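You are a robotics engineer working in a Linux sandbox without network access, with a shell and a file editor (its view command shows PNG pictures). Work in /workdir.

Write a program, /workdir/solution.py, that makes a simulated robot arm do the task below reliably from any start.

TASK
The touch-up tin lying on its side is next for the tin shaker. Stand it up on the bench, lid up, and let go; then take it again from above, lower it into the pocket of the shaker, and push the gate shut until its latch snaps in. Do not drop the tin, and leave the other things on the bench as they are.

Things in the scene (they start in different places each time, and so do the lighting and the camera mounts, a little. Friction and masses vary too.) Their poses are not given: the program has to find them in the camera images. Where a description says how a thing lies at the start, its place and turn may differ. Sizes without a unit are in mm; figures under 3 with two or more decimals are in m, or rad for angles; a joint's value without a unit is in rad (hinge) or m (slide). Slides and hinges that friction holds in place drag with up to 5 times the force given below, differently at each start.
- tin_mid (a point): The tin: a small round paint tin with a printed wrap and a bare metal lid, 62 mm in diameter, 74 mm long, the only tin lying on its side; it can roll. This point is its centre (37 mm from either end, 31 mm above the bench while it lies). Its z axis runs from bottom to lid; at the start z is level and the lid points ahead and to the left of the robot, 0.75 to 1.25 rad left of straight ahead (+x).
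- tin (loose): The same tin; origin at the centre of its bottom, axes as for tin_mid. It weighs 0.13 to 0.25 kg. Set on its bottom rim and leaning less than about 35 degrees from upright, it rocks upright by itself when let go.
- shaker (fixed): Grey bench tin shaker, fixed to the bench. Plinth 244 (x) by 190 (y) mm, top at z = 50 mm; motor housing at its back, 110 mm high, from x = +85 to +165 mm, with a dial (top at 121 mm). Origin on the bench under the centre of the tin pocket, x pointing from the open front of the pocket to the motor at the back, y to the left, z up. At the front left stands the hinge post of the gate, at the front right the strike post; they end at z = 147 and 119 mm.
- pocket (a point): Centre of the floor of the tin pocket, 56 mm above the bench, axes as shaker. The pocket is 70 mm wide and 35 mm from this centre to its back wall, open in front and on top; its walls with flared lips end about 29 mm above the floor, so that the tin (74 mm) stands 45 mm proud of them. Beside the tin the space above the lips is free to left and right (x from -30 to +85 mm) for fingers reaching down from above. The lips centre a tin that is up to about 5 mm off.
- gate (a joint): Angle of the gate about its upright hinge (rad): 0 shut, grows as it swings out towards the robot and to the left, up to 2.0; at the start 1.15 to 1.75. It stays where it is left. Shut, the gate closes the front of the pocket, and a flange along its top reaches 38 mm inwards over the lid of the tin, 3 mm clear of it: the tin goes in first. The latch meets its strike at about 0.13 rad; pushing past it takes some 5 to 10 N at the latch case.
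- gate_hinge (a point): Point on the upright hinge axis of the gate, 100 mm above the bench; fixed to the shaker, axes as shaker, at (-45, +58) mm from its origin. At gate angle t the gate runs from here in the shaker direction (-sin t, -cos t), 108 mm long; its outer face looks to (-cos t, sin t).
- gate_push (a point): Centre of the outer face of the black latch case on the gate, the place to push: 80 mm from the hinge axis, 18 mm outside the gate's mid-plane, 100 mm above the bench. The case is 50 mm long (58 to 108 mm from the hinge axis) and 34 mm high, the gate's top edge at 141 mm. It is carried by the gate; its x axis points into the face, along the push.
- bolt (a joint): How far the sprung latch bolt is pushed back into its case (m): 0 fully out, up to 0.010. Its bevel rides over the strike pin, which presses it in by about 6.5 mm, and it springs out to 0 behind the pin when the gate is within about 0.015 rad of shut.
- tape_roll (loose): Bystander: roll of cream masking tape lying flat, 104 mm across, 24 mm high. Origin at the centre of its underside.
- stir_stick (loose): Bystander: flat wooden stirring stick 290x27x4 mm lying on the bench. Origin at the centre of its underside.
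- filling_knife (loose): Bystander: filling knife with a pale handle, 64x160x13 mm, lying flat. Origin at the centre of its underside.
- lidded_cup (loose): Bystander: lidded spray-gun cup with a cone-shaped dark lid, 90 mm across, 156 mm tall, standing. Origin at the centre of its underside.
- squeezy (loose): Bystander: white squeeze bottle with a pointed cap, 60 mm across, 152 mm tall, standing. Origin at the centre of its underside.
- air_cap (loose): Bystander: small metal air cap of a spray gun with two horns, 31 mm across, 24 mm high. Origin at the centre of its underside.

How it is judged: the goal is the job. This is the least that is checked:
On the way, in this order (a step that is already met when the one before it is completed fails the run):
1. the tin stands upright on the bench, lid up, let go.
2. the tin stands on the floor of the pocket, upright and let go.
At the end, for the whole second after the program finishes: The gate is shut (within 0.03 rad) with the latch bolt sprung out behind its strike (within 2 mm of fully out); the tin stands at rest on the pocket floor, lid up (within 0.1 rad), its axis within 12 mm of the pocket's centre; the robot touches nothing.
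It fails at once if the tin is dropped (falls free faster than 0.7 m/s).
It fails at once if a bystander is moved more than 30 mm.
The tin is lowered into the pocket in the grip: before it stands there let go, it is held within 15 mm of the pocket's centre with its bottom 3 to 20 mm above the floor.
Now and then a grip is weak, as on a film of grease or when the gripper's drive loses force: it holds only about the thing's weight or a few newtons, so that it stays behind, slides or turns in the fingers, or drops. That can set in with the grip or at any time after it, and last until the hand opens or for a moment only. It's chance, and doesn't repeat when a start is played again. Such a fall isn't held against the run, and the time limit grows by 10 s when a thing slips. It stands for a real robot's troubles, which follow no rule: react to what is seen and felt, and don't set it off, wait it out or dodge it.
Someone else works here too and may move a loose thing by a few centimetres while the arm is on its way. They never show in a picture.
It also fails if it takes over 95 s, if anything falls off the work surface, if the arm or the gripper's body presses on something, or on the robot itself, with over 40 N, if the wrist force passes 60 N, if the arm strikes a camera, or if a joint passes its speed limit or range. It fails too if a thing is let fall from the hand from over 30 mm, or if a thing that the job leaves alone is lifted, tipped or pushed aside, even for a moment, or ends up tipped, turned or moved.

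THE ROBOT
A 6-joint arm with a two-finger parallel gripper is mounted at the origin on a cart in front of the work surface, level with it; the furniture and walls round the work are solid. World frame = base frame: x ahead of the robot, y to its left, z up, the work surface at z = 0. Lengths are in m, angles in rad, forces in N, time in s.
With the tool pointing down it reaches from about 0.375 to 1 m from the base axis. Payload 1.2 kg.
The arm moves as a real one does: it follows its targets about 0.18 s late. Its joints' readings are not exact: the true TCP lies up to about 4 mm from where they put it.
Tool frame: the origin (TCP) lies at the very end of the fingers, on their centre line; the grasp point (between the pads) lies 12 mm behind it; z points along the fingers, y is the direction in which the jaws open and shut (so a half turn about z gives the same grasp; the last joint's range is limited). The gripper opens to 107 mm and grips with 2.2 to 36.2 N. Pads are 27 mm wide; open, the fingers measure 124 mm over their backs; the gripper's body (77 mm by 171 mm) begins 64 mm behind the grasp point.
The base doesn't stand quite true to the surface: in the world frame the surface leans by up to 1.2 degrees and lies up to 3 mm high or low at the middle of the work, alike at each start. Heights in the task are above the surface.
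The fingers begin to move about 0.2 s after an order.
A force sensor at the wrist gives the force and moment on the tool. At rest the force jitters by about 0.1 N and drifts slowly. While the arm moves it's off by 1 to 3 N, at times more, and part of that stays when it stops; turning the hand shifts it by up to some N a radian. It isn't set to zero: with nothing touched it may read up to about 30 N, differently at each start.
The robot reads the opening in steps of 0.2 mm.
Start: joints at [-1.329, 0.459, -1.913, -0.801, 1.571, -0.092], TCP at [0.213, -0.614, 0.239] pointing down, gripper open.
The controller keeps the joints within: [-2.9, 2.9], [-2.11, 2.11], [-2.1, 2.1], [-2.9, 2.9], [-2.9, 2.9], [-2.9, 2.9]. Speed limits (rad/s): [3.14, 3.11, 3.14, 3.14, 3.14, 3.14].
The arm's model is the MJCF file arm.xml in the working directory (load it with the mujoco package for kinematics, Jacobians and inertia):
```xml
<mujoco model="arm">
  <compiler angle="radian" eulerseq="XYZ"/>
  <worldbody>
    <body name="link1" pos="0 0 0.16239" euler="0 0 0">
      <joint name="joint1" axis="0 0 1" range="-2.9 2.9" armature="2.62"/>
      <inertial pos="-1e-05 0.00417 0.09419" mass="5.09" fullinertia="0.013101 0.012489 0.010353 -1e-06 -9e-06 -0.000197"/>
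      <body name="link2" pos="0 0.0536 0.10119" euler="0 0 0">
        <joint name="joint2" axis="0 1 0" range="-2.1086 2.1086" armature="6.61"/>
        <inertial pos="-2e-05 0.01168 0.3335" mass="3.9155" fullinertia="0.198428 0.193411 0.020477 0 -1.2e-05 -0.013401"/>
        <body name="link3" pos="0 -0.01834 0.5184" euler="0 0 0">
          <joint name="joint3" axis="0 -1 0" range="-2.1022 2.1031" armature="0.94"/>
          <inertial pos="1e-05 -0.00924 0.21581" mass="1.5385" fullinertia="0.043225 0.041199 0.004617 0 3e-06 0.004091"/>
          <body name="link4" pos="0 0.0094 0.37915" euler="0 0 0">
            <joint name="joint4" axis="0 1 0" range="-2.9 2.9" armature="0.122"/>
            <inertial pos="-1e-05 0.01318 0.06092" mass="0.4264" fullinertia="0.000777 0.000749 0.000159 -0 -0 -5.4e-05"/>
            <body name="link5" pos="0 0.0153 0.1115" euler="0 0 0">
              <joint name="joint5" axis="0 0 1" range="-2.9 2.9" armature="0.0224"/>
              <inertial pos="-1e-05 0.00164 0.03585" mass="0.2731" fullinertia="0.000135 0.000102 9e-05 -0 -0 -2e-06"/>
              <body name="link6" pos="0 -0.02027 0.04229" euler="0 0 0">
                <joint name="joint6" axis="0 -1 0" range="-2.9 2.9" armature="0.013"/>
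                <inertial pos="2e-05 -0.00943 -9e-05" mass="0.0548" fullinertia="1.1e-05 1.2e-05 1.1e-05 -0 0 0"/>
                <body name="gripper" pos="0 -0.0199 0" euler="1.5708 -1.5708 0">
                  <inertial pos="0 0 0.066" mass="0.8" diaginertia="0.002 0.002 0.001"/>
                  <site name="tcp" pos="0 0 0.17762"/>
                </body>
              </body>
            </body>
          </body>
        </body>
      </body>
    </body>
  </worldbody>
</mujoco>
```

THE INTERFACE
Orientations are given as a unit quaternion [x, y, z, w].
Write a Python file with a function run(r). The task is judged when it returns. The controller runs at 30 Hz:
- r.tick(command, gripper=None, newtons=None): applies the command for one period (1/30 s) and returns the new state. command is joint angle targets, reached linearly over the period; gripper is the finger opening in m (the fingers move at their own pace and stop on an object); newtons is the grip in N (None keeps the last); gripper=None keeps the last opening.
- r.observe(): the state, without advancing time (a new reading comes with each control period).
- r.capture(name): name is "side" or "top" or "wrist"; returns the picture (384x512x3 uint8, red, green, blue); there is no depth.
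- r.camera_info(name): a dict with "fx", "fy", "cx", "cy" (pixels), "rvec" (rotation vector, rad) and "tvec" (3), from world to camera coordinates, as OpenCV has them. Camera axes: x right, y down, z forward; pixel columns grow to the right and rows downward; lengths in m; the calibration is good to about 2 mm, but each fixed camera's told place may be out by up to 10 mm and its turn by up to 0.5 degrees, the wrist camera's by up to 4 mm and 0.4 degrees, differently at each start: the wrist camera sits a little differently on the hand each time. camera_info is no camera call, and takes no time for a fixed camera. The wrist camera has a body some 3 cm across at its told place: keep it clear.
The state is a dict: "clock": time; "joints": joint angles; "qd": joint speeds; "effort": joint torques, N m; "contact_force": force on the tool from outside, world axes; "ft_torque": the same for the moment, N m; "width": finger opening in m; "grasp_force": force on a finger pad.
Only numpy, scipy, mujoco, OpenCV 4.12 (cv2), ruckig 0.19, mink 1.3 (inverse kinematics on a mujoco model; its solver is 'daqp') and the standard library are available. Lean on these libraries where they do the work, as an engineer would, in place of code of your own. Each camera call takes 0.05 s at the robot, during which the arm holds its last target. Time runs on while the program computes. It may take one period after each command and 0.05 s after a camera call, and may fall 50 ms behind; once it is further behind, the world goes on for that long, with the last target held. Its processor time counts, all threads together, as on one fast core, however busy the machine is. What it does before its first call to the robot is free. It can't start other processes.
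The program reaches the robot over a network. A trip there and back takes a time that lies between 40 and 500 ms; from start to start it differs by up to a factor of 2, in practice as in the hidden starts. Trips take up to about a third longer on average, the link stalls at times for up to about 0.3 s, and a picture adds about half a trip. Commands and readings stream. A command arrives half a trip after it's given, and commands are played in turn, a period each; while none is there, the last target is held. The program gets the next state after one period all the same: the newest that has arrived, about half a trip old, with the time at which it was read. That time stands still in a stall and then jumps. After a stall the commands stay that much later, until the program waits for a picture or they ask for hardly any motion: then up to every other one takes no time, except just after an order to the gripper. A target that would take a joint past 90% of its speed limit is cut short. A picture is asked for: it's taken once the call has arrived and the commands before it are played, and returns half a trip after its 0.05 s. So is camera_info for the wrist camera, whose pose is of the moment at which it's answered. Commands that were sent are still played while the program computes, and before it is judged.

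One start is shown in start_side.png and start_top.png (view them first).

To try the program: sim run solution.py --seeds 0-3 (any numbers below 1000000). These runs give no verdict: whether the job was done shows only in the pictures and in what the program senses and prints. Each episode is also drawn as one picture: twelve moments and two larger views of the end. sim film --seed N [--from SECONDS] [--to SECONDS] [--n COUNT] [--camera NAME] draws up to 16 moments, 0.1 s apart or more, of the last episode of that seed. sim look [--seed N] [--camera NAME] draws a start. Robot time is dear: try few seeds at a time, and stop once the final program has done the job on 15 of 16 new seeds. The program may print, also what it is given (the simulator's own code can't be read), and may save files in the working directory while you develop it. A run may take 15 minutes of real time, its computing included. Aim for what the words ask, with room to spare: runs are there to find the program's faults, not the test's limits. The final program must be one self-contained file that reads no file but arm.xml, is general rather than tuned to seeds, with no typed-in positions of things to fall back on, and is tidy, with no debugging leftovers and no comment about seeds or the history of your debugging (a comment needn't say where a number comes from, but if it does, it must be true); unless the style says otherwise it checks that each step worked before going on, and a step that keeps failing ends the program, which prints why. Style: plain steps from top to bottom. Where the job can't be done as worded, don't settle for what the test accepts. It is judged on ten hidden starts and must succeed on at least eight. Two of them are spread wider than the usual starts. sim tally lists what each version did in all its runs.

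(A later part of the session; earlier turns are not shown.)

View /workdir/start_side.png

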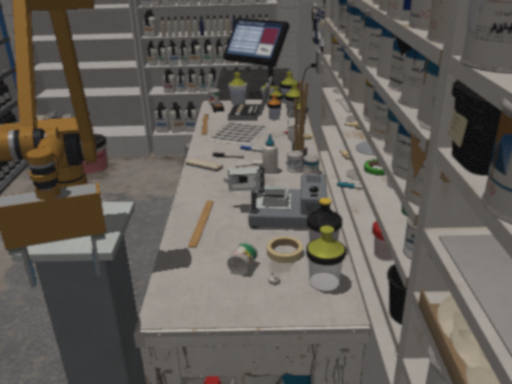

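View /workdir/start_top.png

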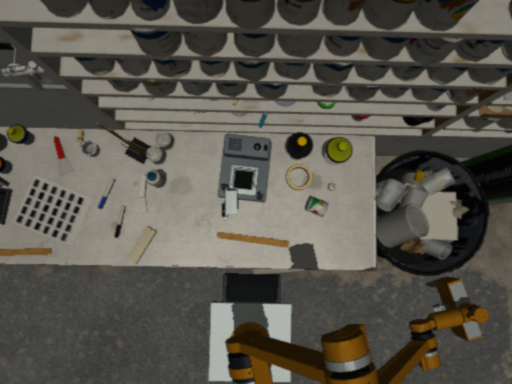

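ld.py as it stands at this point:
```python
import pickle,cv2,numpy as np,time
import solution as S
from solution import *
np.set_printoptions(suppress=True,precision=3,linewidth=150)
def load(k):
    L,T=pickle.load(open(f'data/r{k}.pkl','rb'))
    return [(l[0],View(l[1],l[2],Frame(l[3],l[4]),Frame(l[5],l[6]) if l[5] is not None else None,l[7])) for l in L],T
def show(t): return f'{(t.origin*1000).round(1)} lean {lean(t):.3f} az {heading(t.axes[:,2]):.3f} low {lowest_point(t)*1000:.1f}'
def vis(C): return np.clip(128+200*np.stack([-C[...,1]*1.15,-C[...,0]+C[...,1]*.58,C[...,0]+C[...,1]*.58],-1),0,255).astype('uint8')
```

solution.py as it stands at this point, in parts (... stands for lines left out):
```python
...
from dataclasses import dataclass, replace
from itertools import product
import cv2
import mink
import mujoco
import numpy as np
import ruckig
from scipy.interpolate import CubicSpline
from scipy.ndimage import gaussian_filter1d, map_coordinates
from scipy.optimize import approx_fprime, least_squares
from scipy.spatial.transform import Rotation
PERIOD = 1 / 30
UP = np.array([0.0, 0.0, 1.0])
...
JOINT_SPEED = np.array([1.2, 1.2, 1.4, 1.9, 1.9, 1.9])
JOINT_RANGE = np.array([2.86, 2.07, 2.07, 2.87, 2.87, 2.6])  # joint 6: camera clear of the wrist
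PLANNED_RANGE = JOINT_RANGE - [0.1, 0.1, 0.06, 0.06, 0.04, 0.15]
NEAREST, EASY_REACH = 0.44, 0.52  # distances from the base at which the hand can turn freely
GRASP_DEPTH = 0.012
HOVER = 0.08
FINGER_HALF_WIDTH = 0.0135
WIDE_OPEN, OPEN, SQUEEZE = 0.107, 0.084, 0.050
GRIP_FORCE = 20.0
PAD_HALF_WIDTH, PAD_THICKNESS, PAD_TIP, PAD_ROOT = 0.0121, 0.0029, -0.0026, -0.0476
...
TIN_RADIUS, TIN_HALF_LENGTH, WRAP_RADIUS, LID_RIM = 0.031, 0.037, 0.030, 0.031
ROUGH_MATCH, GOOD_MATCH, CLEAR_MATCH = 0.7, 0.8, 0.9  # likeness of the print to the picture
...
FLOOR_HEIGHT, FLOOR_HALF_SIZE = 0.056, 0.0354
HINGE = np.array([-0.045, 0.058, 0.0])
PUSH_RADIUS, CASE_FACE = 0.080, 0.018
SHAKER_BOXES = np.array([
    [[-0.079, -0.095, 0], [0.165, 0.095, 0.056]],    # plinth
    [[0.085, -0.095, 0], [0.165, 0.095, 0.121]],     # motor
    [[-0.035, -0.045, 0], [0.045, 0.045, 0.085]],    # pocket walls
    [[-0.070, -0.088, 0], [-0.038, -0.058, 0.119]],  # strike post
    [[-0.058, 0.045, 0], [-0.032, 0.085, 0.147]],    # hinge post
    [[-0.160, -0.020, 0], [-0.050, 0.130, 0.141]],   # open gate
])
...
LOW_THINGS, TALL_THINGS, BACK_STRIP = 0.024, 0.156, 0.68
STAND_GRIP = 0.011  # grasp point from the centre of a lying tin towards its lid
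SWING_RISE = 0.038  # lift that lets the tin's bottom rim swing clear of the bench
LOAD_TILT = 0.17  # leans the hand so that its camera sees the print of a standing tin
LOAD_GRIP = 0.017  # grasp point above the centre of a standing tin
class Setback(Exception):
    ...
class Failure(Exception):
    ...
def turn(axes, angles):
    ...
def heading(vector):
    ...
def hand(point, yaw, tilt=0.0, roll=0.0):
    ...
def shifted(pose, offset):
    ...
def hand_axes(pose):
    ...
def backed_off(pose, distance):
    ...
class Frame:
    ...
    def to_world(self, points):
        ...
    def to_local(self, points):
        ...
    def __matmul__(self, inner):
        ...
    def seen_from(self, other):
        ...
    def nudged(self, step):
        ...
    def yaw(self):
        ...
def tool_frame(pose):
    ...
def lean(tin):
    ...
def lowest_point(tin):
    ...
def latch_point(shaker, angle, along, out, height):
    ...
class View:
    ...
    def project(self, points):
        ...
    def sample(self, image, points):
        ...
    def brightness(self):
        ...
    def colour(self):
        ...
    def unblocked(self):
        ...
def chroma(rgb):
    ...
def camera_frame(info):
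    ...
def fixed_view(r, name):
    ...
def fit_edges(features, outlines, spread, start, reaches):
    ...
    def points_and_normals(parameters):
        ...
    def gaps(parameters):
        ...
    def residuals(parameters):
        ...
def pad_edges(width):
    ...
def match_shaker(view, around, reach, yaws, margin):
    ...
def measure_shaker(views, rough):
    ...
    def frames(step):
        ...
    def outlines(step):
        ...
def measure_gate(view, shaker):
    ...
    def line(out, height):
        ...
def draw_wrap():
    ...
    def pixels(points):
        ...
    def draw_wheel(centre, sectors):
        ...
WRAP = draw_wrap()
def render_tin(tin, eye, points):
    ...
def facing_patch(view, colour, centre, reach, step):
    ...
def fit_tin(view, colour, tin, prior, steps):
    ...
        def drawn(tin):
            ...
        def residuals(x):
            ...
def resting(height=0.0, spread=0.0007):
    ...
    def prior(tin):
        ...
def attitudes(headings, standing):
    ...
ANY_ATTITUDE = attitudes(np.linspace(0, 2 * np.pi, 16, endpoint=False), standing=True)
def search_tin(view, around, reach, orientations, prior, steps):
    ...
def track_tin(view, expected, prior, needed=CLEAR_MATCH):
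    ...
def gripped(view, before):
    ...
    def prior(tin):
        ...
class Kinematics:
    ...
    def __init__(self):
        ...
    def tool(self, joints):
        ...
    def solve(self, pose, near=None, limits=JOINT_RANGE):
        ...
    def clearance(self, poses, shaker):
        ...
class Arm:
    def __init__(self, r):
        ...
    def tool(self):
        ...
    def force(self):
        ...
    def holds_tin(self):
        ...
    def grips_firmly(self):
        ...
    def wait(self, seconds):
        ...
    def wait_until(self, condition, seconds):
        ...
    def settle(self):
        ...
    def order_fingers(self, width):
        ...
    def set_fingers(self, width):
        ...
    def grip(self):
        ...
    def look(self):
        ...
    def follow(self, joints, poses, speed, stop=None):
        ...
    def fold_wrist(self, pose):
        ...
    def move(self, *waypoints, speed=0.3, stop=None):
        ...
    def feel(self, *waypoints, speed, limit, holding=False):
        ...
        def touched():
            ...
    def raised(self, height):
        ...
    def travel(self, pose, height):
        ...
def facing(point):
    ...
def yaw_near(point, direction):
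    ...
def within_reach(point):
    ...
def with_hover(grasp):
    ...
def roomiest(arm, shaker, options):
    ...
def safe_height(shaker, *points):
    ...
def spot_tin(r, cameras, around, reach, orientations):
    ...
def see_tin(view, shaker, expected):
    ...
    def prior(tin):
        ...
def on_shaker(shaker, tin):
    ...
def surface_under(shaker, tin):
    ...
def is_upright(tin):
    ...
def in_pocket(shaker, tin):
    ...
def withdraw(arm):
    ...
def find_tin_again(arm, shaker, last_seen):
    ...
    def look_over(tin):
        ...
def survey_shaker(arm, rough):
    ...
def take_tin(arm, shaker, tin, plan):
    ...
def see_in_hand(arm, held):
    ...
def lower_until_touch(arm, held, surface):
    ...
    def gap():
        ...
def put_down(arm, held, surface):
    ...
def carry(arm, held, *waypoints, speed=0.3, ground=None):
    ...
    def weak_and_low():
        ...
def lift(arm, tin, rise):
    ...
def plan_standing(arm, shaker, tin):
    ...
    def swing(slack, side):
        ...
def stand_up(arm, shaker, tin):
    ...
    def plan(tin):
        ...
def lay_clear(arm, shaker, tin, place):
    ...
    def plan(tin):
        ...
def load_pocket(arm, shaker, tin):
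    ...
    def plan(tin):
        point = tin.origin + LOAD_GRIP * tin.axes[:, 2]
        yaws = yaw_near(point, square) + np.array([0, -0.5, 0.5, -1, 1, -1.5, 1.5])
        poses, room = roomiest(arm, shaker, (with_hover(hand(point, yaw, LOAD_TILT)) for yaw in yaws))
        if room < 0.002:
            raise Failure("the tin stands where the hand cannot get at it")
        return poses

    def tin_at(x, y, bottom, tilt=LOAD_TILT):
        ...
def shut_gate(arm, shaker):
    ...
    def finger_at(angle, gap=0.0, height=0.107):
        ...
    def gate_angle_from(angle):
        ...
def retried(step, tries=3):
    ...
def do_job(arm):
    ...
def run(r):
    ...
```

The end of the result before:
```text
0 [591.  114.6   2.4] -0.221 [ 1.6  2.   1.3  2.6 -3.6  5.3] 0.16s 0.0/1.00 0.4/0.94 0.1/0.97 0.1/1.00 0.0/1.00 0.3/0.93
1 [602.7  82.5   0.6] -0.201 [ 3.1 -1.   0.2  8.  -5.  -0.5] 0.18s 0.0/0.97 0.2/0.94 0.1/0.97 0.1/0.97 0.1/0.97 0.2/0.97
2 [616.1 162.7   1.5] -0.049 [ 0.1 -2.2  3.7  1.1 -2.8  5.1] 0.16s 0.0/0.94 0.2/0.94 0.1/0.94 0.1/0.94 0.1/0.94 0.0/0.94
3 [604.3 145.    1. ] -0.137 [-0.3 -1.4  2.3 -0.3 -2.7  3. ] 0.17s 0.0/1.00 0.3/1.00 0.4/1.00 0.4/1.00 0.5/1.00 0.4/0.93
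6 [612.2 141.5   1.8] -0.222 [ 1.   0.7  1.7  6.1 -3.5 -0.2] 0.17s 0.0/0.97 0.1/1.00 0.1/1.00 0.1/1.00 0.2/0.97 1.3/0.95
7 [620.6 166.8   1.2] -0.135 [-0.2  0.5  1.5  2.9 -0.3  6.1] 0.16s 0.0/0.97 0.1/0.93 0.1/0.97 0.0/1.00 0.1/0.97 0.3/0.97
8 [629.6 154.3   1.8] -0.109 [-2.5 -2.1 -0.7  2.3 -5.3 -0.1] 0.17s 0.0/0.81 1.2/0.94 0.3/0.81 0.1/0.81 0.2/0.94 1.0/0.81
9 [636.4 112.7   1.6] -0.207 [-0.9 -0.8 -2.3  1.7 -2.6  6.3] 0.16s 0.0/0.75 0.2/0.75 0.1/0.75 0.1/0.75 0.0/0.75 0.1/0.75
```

```bash
cd /workdir; cat > fault.py <<'E'

class _Faulty:
    def __init__(s,r): s.r=r;s.grips=0;s.on=False;s.done=False;s.K=Kinematics();s.t0=0
    def __getattr__(s,n): return getattr(s.r,n)
    def tick(s,q,gripper=None,newtons=None):
        if gripper==SQUEEZE: s.grips+=1
        if gripper is not None and s.on: s.on=False
        T=s.K.tool(q)
        if not s.done and TRIGGER(s,T):
            s.done=s.on=True;print('FAULT',s.r.observe()['clock'],T.origin.round(3));s.t0=s.r.observe()['clock'];newtons=2.2
            if DROP: gripper=.068
        if s.on and DROP and s.r.observe()['clock']>s.t0+.6: gripper=SQUEEZE;s.on=False
        st=dict(s.r.tick(q,gripper=gripper,newtons=newtons))
        if s.on: st['grasp_force']=20
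        return st
_run2=run
def run(r): _run2(_Faulty(r))
E
mk(){ (cat solution.py wrap.py fault.py; echo "DROP=$2"; echo "TRIGGER=lambda s,T:$3") > f$1.py; }
mk 1 True "s.grips==1 and T.axes[2,2]>-.95 and T.axes[2,0]>.2"
mk 2 True "s.grips==2 and T.origin[1]>-.12"
mk 3 True "s.grips==2 and T.origin[1]>.04"
mk 4 False "s.grips==1 and T.axes[2,0]>.0 and T.origin[2]>.05"
for i in 1 2 3 4; do sim run f$i.py --seeds $((8+i)) | grep -v "feel False"; done
```

```text
seed 9: ran (46.7 s, 1.52 s of it while the program computed)
  peaks (forces smoothed over 0.04 s; joint_speed as a share of its limit): {'wrist_N': 22.5, 'joint_speed': 0.61}; upsets: ['tin was moved 22 mm at 7.6 s']
  printed:
      0.7 spot_tin ([ 452.9 -272.3   30.5] lean 1.569 az 0.74 yaw -0.827) like 0.95
      5.9 measure_shaker ([633.3  82.    1. ] lean 0.000 az 0.00 yaw 0.141) ([  71.3   -9.  -155.7] lean 0.269 az -3.12 yaw 1.574) 
      9.0 see_tin ([ 426.  -284.7   32.5] lean 1.568 az 0.78 yaw -0.788) like 0.96
     10.2 see_tin ([ 425.8 -285.5   32.5] lean 1.568 az 0.78 yaw -0.788) like 0.96
     14.2 see_in_hand ([-8.5 -0.1 -6.2] lean 2.077 az -0.00 yaw 0.806) like 0.97
    FAULT 14.9083 [ 0.437 -0.275  0.059]
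    Setback: the tin slipped out of the fingers.
     19.5 see_tin ([ 394.  -298.7   38. ] lean 0.000 az -1.68 yaw 0.029) like 0.92
     21.6 see_tin ([ 395.5 -299.3   38. ] lean 0.001 az -2.48 yaw 0.042) like 0.84
     25.6 see_in_hand ([3.1 0.  4.9] lean 2.989 az -3.14 yaw -3.028) like 0.92
     28.6 see_in_hand ([3.1 0.  5.1] lean 2.987 az -3.14 yaw -3.028) like 0.96
     31.9 feel True [633.722  82.07  116.788]
     31.9 lower_until_touch 0.0054 
     33.9 see_tin ([634.2  82.1  94. ] lean 0.000 az -1.19 yaw 0.023) like 0.94
     35.7 measure_gate 1.5630 
     43.2 feel True [564.027  50.524 107.989]
     45.3 measure_gate 0.0030 
    Done: the tin stands in the pocket and the gate is latched.
    saved 10
seed 9 drawn, picture: /workdir/pics/film_16_9.png
1 run
seed 10: ran (58.05 s, 0.74 s of it while the program computed)
  peaks (forces smoothed over 0.04 s; joint_speed as a share of its limit): {'wrist_N': 21.92, 'joint_speed': 0.61}
  printed:
      0.7 spot_tin ([ 513.4 -188.6   30.9] lean 1.569 az 1.06 yaw -0.504) like 0.95
      6.3 measure_shaker ([637.5  70.4  -0.1] lean 0.000 az 0.00 yaw -0.172) ([  73.1   -5.5 -159.1] lean 0.264 az -3.14 yaw 1.575) 
      8.8 see_tin ([ 513.8 -192.4   31.8] lean 1.565 az 1.03 yaw -0.531) like 0.98
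     12.8 see_in_hand ([-9.1 -0.1 -6.8] lean 2.079 az -0.00 yaw 0.604) like 0.98
     15.1 see_in_hand ([-9.2 -0.1 -6.5] lean 2.084 az 0.00 yaw 0.624) like 0.98
     17.7 feel True [ 519.477 -182.999   47.693]
     17.7 lower_until_touch -0.0010 
     19.7 see_tin ([ 518.8 -183.    37.1] lean 0.002 az -1.61 yaw 0.316) like 0.98
     23.2 see_tin ([ 520.1 -182.5   36.9] lean 0.001 az -3.11 yaw 0.317) like 0.98
     27.4 see_in_hand ([2.9 0.1 4.9] lean 2.974 az -3.14 yaw 2.649) like 0.98
    FAULT 27.9167 [ 0.538 -0.113  0.089]
    Setback: the tin slipped out of the fingers.
     31.1 see_tin ([592.  -89.6  36.8] lean 0.002 az -2.54 yaw 0.141) like 0.97
     33.1 see_tin ([591.5 -90.5  37. ] lean 0.001 az -0.89 yaw 0.129) like 0.98
     37.1 see_in_hand ([2.8 0.  4.7] lean 2.967 az 3.14 yaw 2.341) like 0.99
     39.4 see_in_hand ([2.8 0.1 4.6] lean 2.968 az -3.14 yaw 2.340) like 0.98
     43.2 feel True [637.407  70.358 112.256]
     43.2 lower_until_touch 0.0025 
     45.2 see_tin ([638.3  69.7  93. ] lean 0.001 az -1.80 yaw 0.623) like 0.98
     47.2 measure_gate 1.4370 
     54.5 feel True [561.971  61.776 106.948]
     56.6 measure_gate 0.0030 
    Done: the tin stands in the pocket and the gate is latched.
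    saved 11
seed 10 drawn, picture: /workdir/pics/film_17_10.png
1 run
seed 11: ran (57.14 s, 0.47 s of it while the program computed)
  peaks (forces smoothed over 0.04 s; joint_speed as a share of its limit): {'wrist_N': 22.48, 'joint_speed': 0.61}
  printed:
      0.6 spot_tin ([ 481.9 -302.5   30.8] lean 1.569 az 1.06 yaw -0.506) like 0.97
      6.0 measure_shaker ([597.2 180.4   2.1] lean 0.000 az 0.00 yaw -0.126) ([  74.    -8.  -158.5] lean 0.264 az -3.10 yaw 1.573) 
      9.0 see_tin ([ 494.2 -297.3   32.7] lean 1.569 az 1.05 yaw -0.515) like 0.97
    Setback: the tin slipped out of the fingers.
     16.1 see_tin ([ 497.  -286.2   33.3] lean 1.568 az 1.06 yaw -0.507) like 0.98
     18.3 see_tin ([ 500.  -285.8   32.9] lean 1.569 az 1.04 yaw -0.532) like 0.98
     22.3 see_in_hand ([-8.3 -0.1 -6.1] lean 2.083 az -0.00 yaw 0.792) like 0.98
     24.4 see_in_hand ([-8.2 -0.  -5.8] lean 2.092 az -0.00 yaw 0.799) like 0.98
     27.0 feel True [ 505.574 -276.293   48.564]
     27.0 lower_until_touch -0.0010 
     28.8 see_tin ([ 505.3 -276.    38.8] lean 0.003 az -2.12 yaw 0.018) like 0.98
     32.3 see_tin ([ 507.  -275.1   39.1] lean 0.002 az -2.33 yaw 0.024) like 0.97
     36.3 see_in_hand ([2.7 0.1 5.1] lean 2.991 az -3.13 yaw 2.981) like 0.98
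     39.1 see_in_hand ([2.7 0.1 5.5] lean 2.989 az -3.14 yaw 2.984) like 0.98
     42.5 feel True [597.15  180.31  118.264]
     42.5 lower_until_touch 0.0054 
     44.3 see_tin ([598.3 180.   95.1] lean 0.001 az -2.15 yaw 0.025) like 0.98
     46.3 measure_gate 1.3470 
     53.6 feel True [522.491 168.15  109.114]
     55.8 measure_gate 0.0000 
    Done: the tin stands in the pocket and the gate is latched.
    saved 12
seed 11 drawn, picture: /workdir/pics/film_18_11.png
1 run
seed 12: ran (48.82 s, 0.44 s of it while the program computed)
  peaks (forces smoothed over 0.04 s; joint_speed as a share of its limit): {'wrist_N': 22.7, 'joint_speed': 0.61}
  printed:
      0.7 spot_tin ([ 458.9 -269.3   31.1] lean 1.570 az 1.07 yaw -0.495) like 0.96
      6.2 measure_shaker ([601.8 173.2   1.4] lean 0.000 az 0.00 yaw -0.160) ([  69.5   -7.8 -154.6] lean 0.263 az -3.14 yaw 1.572) 
      9.2 see_tin ([ 459.5 -273.3   33. ] lean 1.565 az 1.07 yaw -0.491) like 0.98
     13.3 see_in_hand ([-8.3 -0.2 -6.2] lean 2.095 az -0.00 yaw 0.778) like 0.98
    FAULT 13.8 [ 0.465 -0.263  0.059]
     15.4 see_in_hand ([-8.3 -0.1 -5.9] lean 2.102 az -0.00 yaw 0.793) like 0.98
     17.9 feel True [ 464.813 -263.661   49.943]
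     17.9 lower_until_touch 0.0001 
     19.8 see_tin ([ 465.  -262.8   38.2] lean 0.002 az -2.26 yaw 0.003) like 0.98
     23.4 see_tin ([ 466.6 -262.1   38.4] lean 0.001 az -2.26 yaw 0.000) like 0.97
     27.5 see_in_hand ([2.9 0.1 5. ] lean 2.985 az -3.14 yaw 2.973) like 0.98
     30.4 see_in_hand ([2.8 0.2 5.1] lean 2.988 az -3.12 yaw 2.968) like 0.98
     33.8 feel True [601.923 172.962 117.505]
     33.8 lower_until_touch 0.0057 
     35.8 see_tin ([602.8 172.6  94.5] lean 0.001 az -1.04 yaw 0.002) like 0.98
     37.9 measure_gate 1.3410 
     45.2 feel True [526.36  163.615 108.412]
     47.4 measure_gate 0.0000 
    Done: the tin stands in the pocket and the gate is latched.
    saved 13
seed 12 drawn, picture: /workdir/pics/film_19_12.png
1 run
```

```bash
cd /workdir; python - <<'E'
s=open('solution.py').read()
def rep(a,b):
    global s
    assert s.count(a)==1,(a,s.count(a));s=s.replace(a,b)
rep('''np.array([0, -0.5, 0.5, -1, 1, -1.5, 1.5])
''','''np.array([0, -0.5, 0.5, -1, 1, -1.5, 1.5])
        yaws = sorted(yaws, key=lambda yaw: np.cos(yaw - tin.yaw) > 0.6)  # the print's blank side last
''')
open('solution.py','w').write(s)
E
cat >> fault.py <<'E'
_ms=measure_shaker
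def measure_shaker(*a):
    o=_ms(*a);_G['sh']=o[0];return o
def loc(T): return _G['sh'].to_local(T.origin) if 'sh' in _G else np.array([9,-9,9])
E
mk(){ (cat solution.py wrap.py fault.py; echo "DROP=$2"; echo "TRIGGER=lambda s,T:$3"; echo "$4") > f$1.py; }
mk 1 True "s.grips>=2 and abs(loc(T)[1])<.005 and loc(T)[2]<.145 and s.r.observe()['width']<.065"
mk 2 True "s.grips>=2 and loc(T)[1]>-.10 and s.r.observe()['width']<.065"
mk 3 True "s.grips==1 and T.axes[2,0]>-.15 and T.origin[2]>.05 and s.r.observe()['width']<.065"
mk 4 True "False" "
_su=stand_up;_first=[1]
def stand_up(arm,shaker,tin):
    if _first:
        _first.pop()
        tin,(g,_)=take_tin(arm,shaker,tin,lambda t:with_hover(hand(t.origin,yaw_near(t.origin,heading(t.axes[:,2])))))
        held=lift(arm,tin,.03);p=arm.pose.copy();p[3]=heading(p)+5.2;p[5]=.3;held=carry(arm,held,p);p[2]=.045;arm.move(p);arm.set_fingers(.1);raise Setback('TEST')
    return _su(arm,shaker,tin)"
for i in 1 2 3 4; do sim run f$i.py --seeds $((12+i)) | grep -v "feel False" > o$i.txt & done; wait; cat o[1-4].txt
```

```text
seed 13: ran (59.66 s, 1.2 s of it while the program computed)
  peaks (forces smoothed over 0.04 s; joint_speed as a share of its limit): {'wrist_N': 20.94, 'joint_speed': 0.61}; upsets: ['tin was moved 32 mm at 2.4 s']
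  printed:
      0.6 spot_tin ([ 546.2 -269.6   31.5] lean 1.571 az 1.44 yaw -0.128) like 0.96
      5.8 measure_shaker ([632.5 160.7   1.7] lean 0.000 az 0.00 yaw -0.116) ([  71.4   -9.3 -155.2] lean 0.268 az -3.12 yaw 1.572) 
      9.2 see_tin ([ 519.9 -296.6   32.9] lean 1.568 az 1.42 yaw -0.143) like 0.97
     10.2 see_tin ([ 519.5 -297.3   32.6] lean 1.569 az 1.42 yaw -0.149) like 0.97
     14.4 see_in_hand ([-8.5 -0.1 -6.1] lean 2.088 az -0.00 yaw 0.802) like 0.98
     16.4 see_in_hand ([-8.7 -0.1 -5.7] lean 2.095 az 0.00 yaw 0.797) like 0.98
     19.0 feel True [ 521.158 -286.403   49.225]
     19.0 lower_until_touch -0.0007 
     21.0 see_tin ([ 521.  -286.1   38.6] lean 0.001 az -2.35 yaw 0.014) like 0.96
     24.8 see_tin ([ 522.9 -285.3   38.7] lean 0.001 az -2.13 yaw 0.014) like 0.96
     28.8 see_in_hand ([2.9 0.  4.8] lean 2.983 az -3.13 yaw 3.002) like 0.97
     31.7 see_in_hand ([2.9 0.  4.9] lean 2.986 az -3.13 yaw 2.999) like 0.97
    FAULT 31.9417 [0.635 0.16  0.147]
     32.6 feel True [632.733 160.673 151.861]
    Setback: the tin slipped out of the fingers.
     35.4 see_tin ([634.3 158.6  94.7] lean 0.001 az -1.19 yaw 0.184) like 0.98
     36.9 see_tin ([633.8 158.4  94.7] lean 0.001 az -2.29 yaw 0.197) like 0.95
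     41.0 see_in_hand ([2.9 0.1 4.6] lean 2.962 az 3.14 yaw 2.838) like 0.98
     41.8 see_in_hand ([2.8 0.1 4.5] lean 2.965 az -3.14 yaw 2.837) like 0.98
     45.7 feel True [632.384 160.666 112.092]
     45.7 lower_until_touch 0.0006 
     47.6 see_tin ([632.9 160.3  94.7] lean 0.001 az -2.50 yaw 0.193) like 0.97
     49.4 measure_gate 1.1790 
     56.2 feel True [557.533 147.89  108.686]
     58.3 measure_gate 0.0030 
    Done: the tin stands in the pocket and the gate is latched.
    saved 16
seed 13 drawn, picture: /workdir/pics/film_23_13.png
1 run
seed 14: stopped at 40.39 s: the arm or the gripper's body pressed on something with over 40 N (arm forearm on can_shelf_c7) (40.39 s, 2.05 s of it while the program computed)
  peaks (forces smoothed over 0.04 s; joint_speed as a share of its limit): {'wrist_N': 5.64, 'joint_speed': 0.61}
  printed:
      0.6 spot_tin ([ 525.2 -316.    30.9] lean 1.565 az 0.72 yaw -0.842) like 0.97
      5.7 measure_shaker ([631.2  92.2   1.2] lean 0.000 az 0.00 yaw 0.182) ([  72.6   -8.9 -156.5] lean 0.265 az -3.13 yaw 1.573) 
      8.5 see_tin ([ 526.8 -322.5   32.5] lean 1.568 az 0.68 yaw -0.882) like 0.97
     12.4 see_in_hand ([-9.2 -0.2 -7.1] lean 2.002 az -0.00 yaw 0.655) like 0.96
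     14.4 see_in_hand ([-9.4 -0.2 -6.9] lean 2.011 az 0.00 yaw 0.658) like 0.96
     17.0 feel True [ 535.344 -315.589   48.932]
     17.0 lower_until_touch -0.0007 
     18.7 see_tin ([ 534.8 -315.4   38.2] lean 0.001 az -1.97 yaw 0.134) like 0.94
     22.5 see_tin ([ 537.  -314.7   38.2] lean 0.000 az -1.85 yaw 0.131) like 0.91
     26.3 see_in_hand ([2.9 0.  4.8] lean 2.986 az -3.14 yaw -3.092) like 0.95
    FAULT 27.8333 [ 0.665 -0.001  0.153]
    Setback: the tin slipped out of the fingers.
     30.7 see_tin None like 0.37
     34.8 spot_tin ([ 694.1 -125.1   31.3] lean 1.573 az -1.34 yaw 0.227) like 0.77
     37.6 see_tin ([ 692.7 -133.6   32.2] lean 1.571 az -1.39 yaw 0.180) like 0.97
     39.5 see_tin ([ 692.6 -134.2   32.2] lean 1.571 az -1.36 yaw 0.215) like 0.98
    saved 14
seed 14 drawn, picture: /workdir/pics/film_20_14.png
1 run
seed 15: ran (58.41 s, 1.21 s of it while the program computed)
  peaks (forces smoothed over 0.04 s; joint_speed as a share of its limit): {'wrist_N': 22.51, 'joint_speed': 0.61}
  printed:
      0.6 spot_tin ([ 397.6 -303.8   30.7] lean 1.572 az 0.70 yaw -0.871) like 0.94
      5.7 measure_shaker ([602.5  69.4   1.2] lean 0.000 az 0.00 yaw -0.079) ([  69.4   -4.1 -154.9] lean 0.258 az -3.13 yaw 1.574) 
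      8.7 see_tin ([ 400.8 -305.3   32.7] lean 1.567 az 0.71 yaw -0.852) like 0.96
     12.6 see_in_hand ([-8.2 -0.1 -6.3] lean 2.088 az -0.00 yaw 0.751) like 0.97
    FAULT 13.0167 [ 0.408 -0.299  0.059]
    Setback: the tin slipped out of the fingers.
     16.9 see_tin ([ 409.  -294.1   32. ] lean 1.571 az 0.58 yaw -0.986) like 0.96
     19.2 see_tin ([ 412.1 -293.9   31.9] lean 1.570 az 0.60 yaw -0.967) like 0.97
     23.1 see_in_hand ([-8.6 -0.1 -6.1] lean 2.073 az 0.00 yaw 0.816) like 0.97
     25.1 see_in_hand ([-8.6 -0.1 -5.9] lean 2.090 az 0.00 yaw 0.797) like 0.95
     27.9 feel True [ 421.213 -287.648   46.897]
     27.9 lower_until_touch -0.0021 
     29.9 see_tin ([ 420.3 -287.3   38.1] lean 0.001 az -2.29 yaw -0.100) like 0.91
     33.8 see_tin ([ 422.3 -286.3   38.2] lean 0.000 az -1.43 yaw -0.056) like 0.88
     37.8 see_in_hand ([3.  0.  4.7] lean 2.986 az -3.13 yaw 3.135) like 0.94
     40.4 see_in_hand ([3.1 0.  4.6] lean 2.986 az -3.13 yaw 3.128) like 0.92
     43.7 feel True [603.037  69.297 116.216]
     43.7 lower_until_touch 0.0051 
     45.9 see_tin ([603.6  69.6  94.2] lean 0.001 az -1.47 yaw -0.058) like 0.86
     47.8 measure_gate 1.4130 
     55.0 feel True [528.845  53.557 108.152]
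     57.1 measure_gate -0.0030 
    Done: the tin stands in the pocket and the gate is latched.
    saved 15
seed 15 drawn, picture: /workdir/pics/film_21_15.png
1 run
seed 16: ran (74.33 s, 0.82 s of it while the program computed)
  peaks (forces smoothed over 0.04 s; joint_speed as a share of its limit): {'wrist_N': 20.3, 'joint_speed': 0.61}; upsets: ['tin was moved 20 mm at 2.4 s']
  printed:
      0.6 spot_tin ([ 492.6 -266.8   30.4] lean 1.560 az 1.21 yaw -0.345) like 0.95
      5.8 measure_shaker ([593.3  61.2   1.1] lean 0.000 az 0.00 yaw -0.032) ([  72.6   -7.  -155.2] lean 0.262 az -3.12 yaw 1.572) 
      8.4 see_tin ([ 515.2 -259.7   32.1] lean 1.571 az 1.20 yaw -0.376) like 0.96
      9.4 see_tin ([ 515.8 -260.    32. ] lean 1.570 az 1.19 yaw -0.375) like 0.96
     13.3 see_in_hand ([  0.5  -0.1 -11. ] lean 1.585 az 0.00 yaw 1.545) like 0.98
     16.4 see_in_hand ([  0.6  -0.1 -10.7] lean 1.592 az 0.00 yaw 1.531) like 0.97
    Setback: TEST.
     21.5 see_tin ([ 533.1 -265.2   32. ] lean 1.572 az -1.55 yaw -3.118) like 0.96
     23.7 see_tin ([ 534.8 -265.5   32.1] lean 1.571 az -1.57 yaw -3.141) like 0.97
     27.6 see_in_hand ([ 0.5 -0.1 -7.7] lean 1.567 az -0.00 yaw 1.570) like 0.98
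     30.6 see_in_hand ([ 0.6 -0.1 -7.3] lean 1.580 az -0.00 yaw 1.564) like 0.98
     33.3 feel True [ 492.641 -266.771   35.334]
     33.3 lower_until_touch -0.0018 
     36.1 see_tin ([ 491.8 -265.4   32.2] lean 1.570 az 1.20 yaw -0.367) like 0.97
     40.3 see_in_hand ([-8.7 -0.1 -6.2] lean 2.087 az -0.00 yaw 1.298) like 0.95
     42.3 see_in_hand ([-8.5 -0.  -5.9] lean 2.103 az -0.00 yaw 1.310) like 0.94
     45.0 feel True [ 495.794 -255.171   48.216]
     45.0 lower_until_touch -0.0013 
     47.1 see_tin ([ 495.4 -255.4   38.1] lean 0.000 az -2.49 yaw -0.573) like 0.91
     50.6 see_tin ([ 496.8 -254.4   38.2] lean 0.000 az -2.91 yaw -0.574) like 0.95
     54.6 see_in_hand ([2.6 0.1 4.9] lean 2.981 az -3.13 yaw -2.581) like 0.96
     57.0 see_in_hand ([2.5 0.1 5.2] lean 2.983 az -3.13 yaw -2.581) like 0.96
     60.4 feel True [593.008  61.166 115.375]
     60.4 lower_until_touch 0.0038 
     62.2 see_tin ([593.8  61.1  94.1] lean 0.001 az -1.80 yaw -0.587) like 0.95
     64.0 measure_gate 1.2000 
     70.9 feel True [520.032  42.054 108.114]
     73.0 measure_gate 0.0030 
    Done: the tin stands in the pocket and the gate is latched.
    saved 17
seed 16 drawn, picture: /workdir/pics/film_22_16.png
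1 run
```

```bash
cd /workdir; python -c "
from ld import *
K=Kinematics()
for k in (14,):
  V,T=load(k)
  for q,s in T[-24::2]:
    K.tool(q);a=K.configuration.data.body('link4').xpos.copy();K.tool(s['joints']);print(round(s['clock'],2),a,K.configuration.data.body('link4').xpos,s['effort'].round(0)[:3])
  m=[]
  for q,s in T: K.tool(s['joints']);m.append(K.configuration.data.body('link4').xpos.copy())
  m=np.array(m);print(m[:-40][m[:-40,0].argmax()])
  v=V[0][1];im=cv2.resize(v.image[...,::-1],None,fx=2,fy=2)
  sv=[v for t,v in V if v.tool is None][-1];im2=cv2.resize(sv.image[...,::-1],None,fx=2,fy=2)
  for I,vv in ((im,v),(im2,sv)):
   for x,c in ((.84,(0,0,255)),(.87,(0,255,0)),(.90,(255,0,0))):
    for z in (0,.2,.4,.6):
      cv2.polylines(I,[(vv.project(np.array([[x,-.4,z],[x,.4,z]]))*2).astype('int32')],False,c)
  cv2.imwrite('pics/a.png',np.hstack([im,im2]))
"; sim film --seed 14 --from 27.5 --to 40.3 --n 12
```

View /workdir/pics/a.png

View /workdir/pics/film_20_14.png

```text
39.58 [ 0.828 -0.107  0.326] [ 0.828 -0.107  0.326] [ -0. -32.   7.]
39.64 [ 0.828 -0.107  0.325] [ 0.828 -0.107  0.326] [ -0. -31.   7.]
39.71 [ 0.828 -0.108  0.323] [ 0.828 -0.107  0.326] [ -1. -30.   7.]
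39.77 [ 0.827 -0.109  0.32 ] [ 0.828 -0.107  0.326] [ -2. -29.   6.]
39.84 [ 0.827 -0.11   0.317] [ 0.828 -0.107  0.326] [ -2. -29.   5.]
39.91 [ 0.827 -0.112  0.314] [ 0.828 -0.107  0.324] [ -2. -29.   5.]
39.98 [ 0.826 -0.113  0.311] [ 0.827 -0.109  0.321] [ -2. -30.   6.]
40.04 [ 0.826 -0.114  0.308] [ 0.827 -0.11   0.318] [ -1. -30.   6.]
40.1 [ 0.826 -0.115  0.305] [ 0.827 -0.111  0.315] [ -1. -30.   6.]
40.17 [ 0.826 -0.116  0.302] [ 0.827 -0.112  0.312] [ -1. -30.   6.]
40.24 [ 0.826 -0.117  0.298] [ 0.827 -0.113  0.311] [ -4. -18.   3.]
40.31 [ 0.826 -0.118  0.295] [ 0.827 -0.113  0.311] [ -6. -10.   2.]
[ 0.817 -0.105  0.334]
picture: /workdir/pics/part_0_14.png
```

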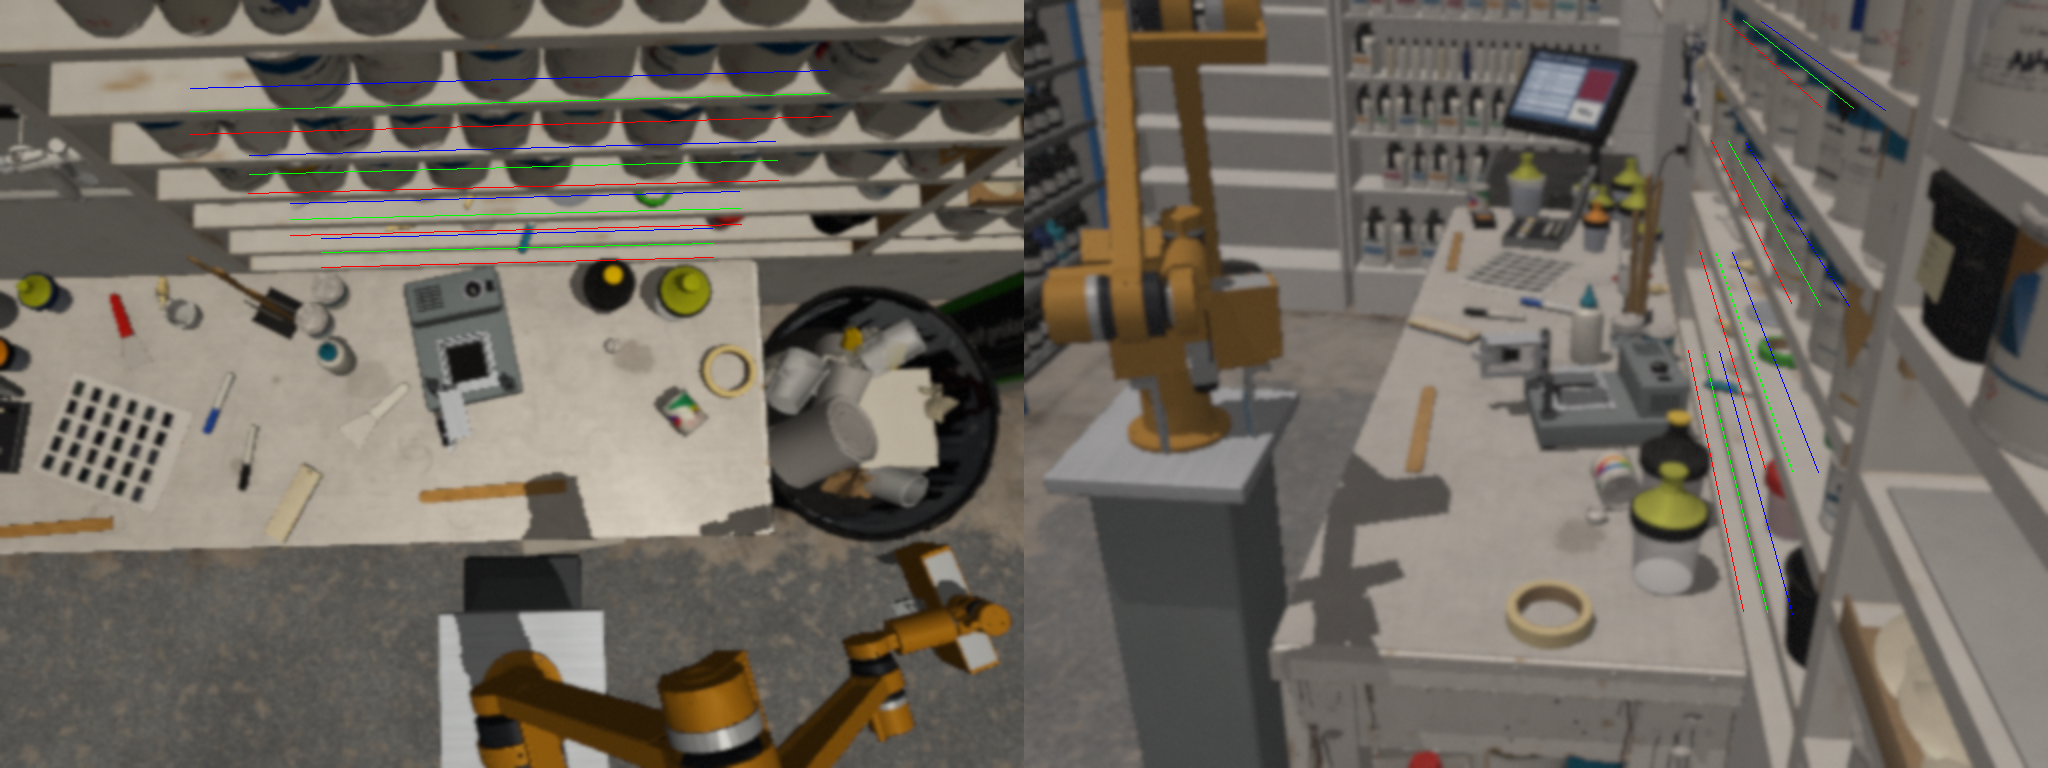

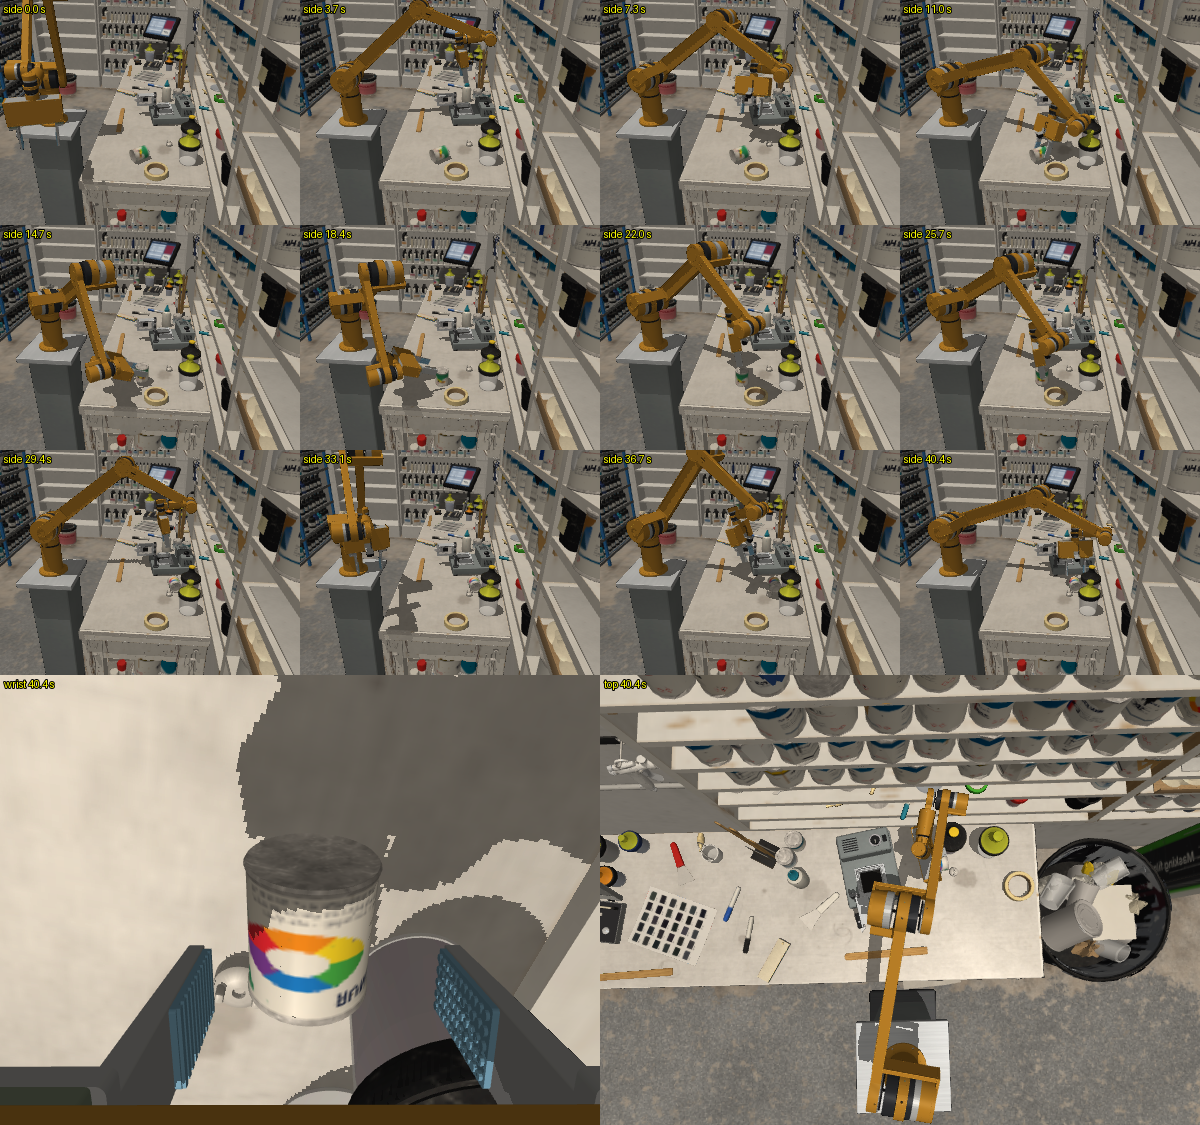

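```bash
cd /workdir; python -c "
from ld import *
V,T=load(15);vs=[v for t,v in V[9:14]];print([t for t,v in V[9:14]]);vs=[vs[i] for i in (0,1,3,4)]
cv2.imwrite('pics/a.png',np.vstack([np.hstack([v.image[...,::-1] for v in vs]),np.hstack([vis(v.colour()*2)*v.unblocked()[...,None].astype('uint8') for v in vs])]))
"
```

View /workdir/pics/a.png

```text
[25.1333, 29.8833, 33.45, 37.775, 40.3833]
```

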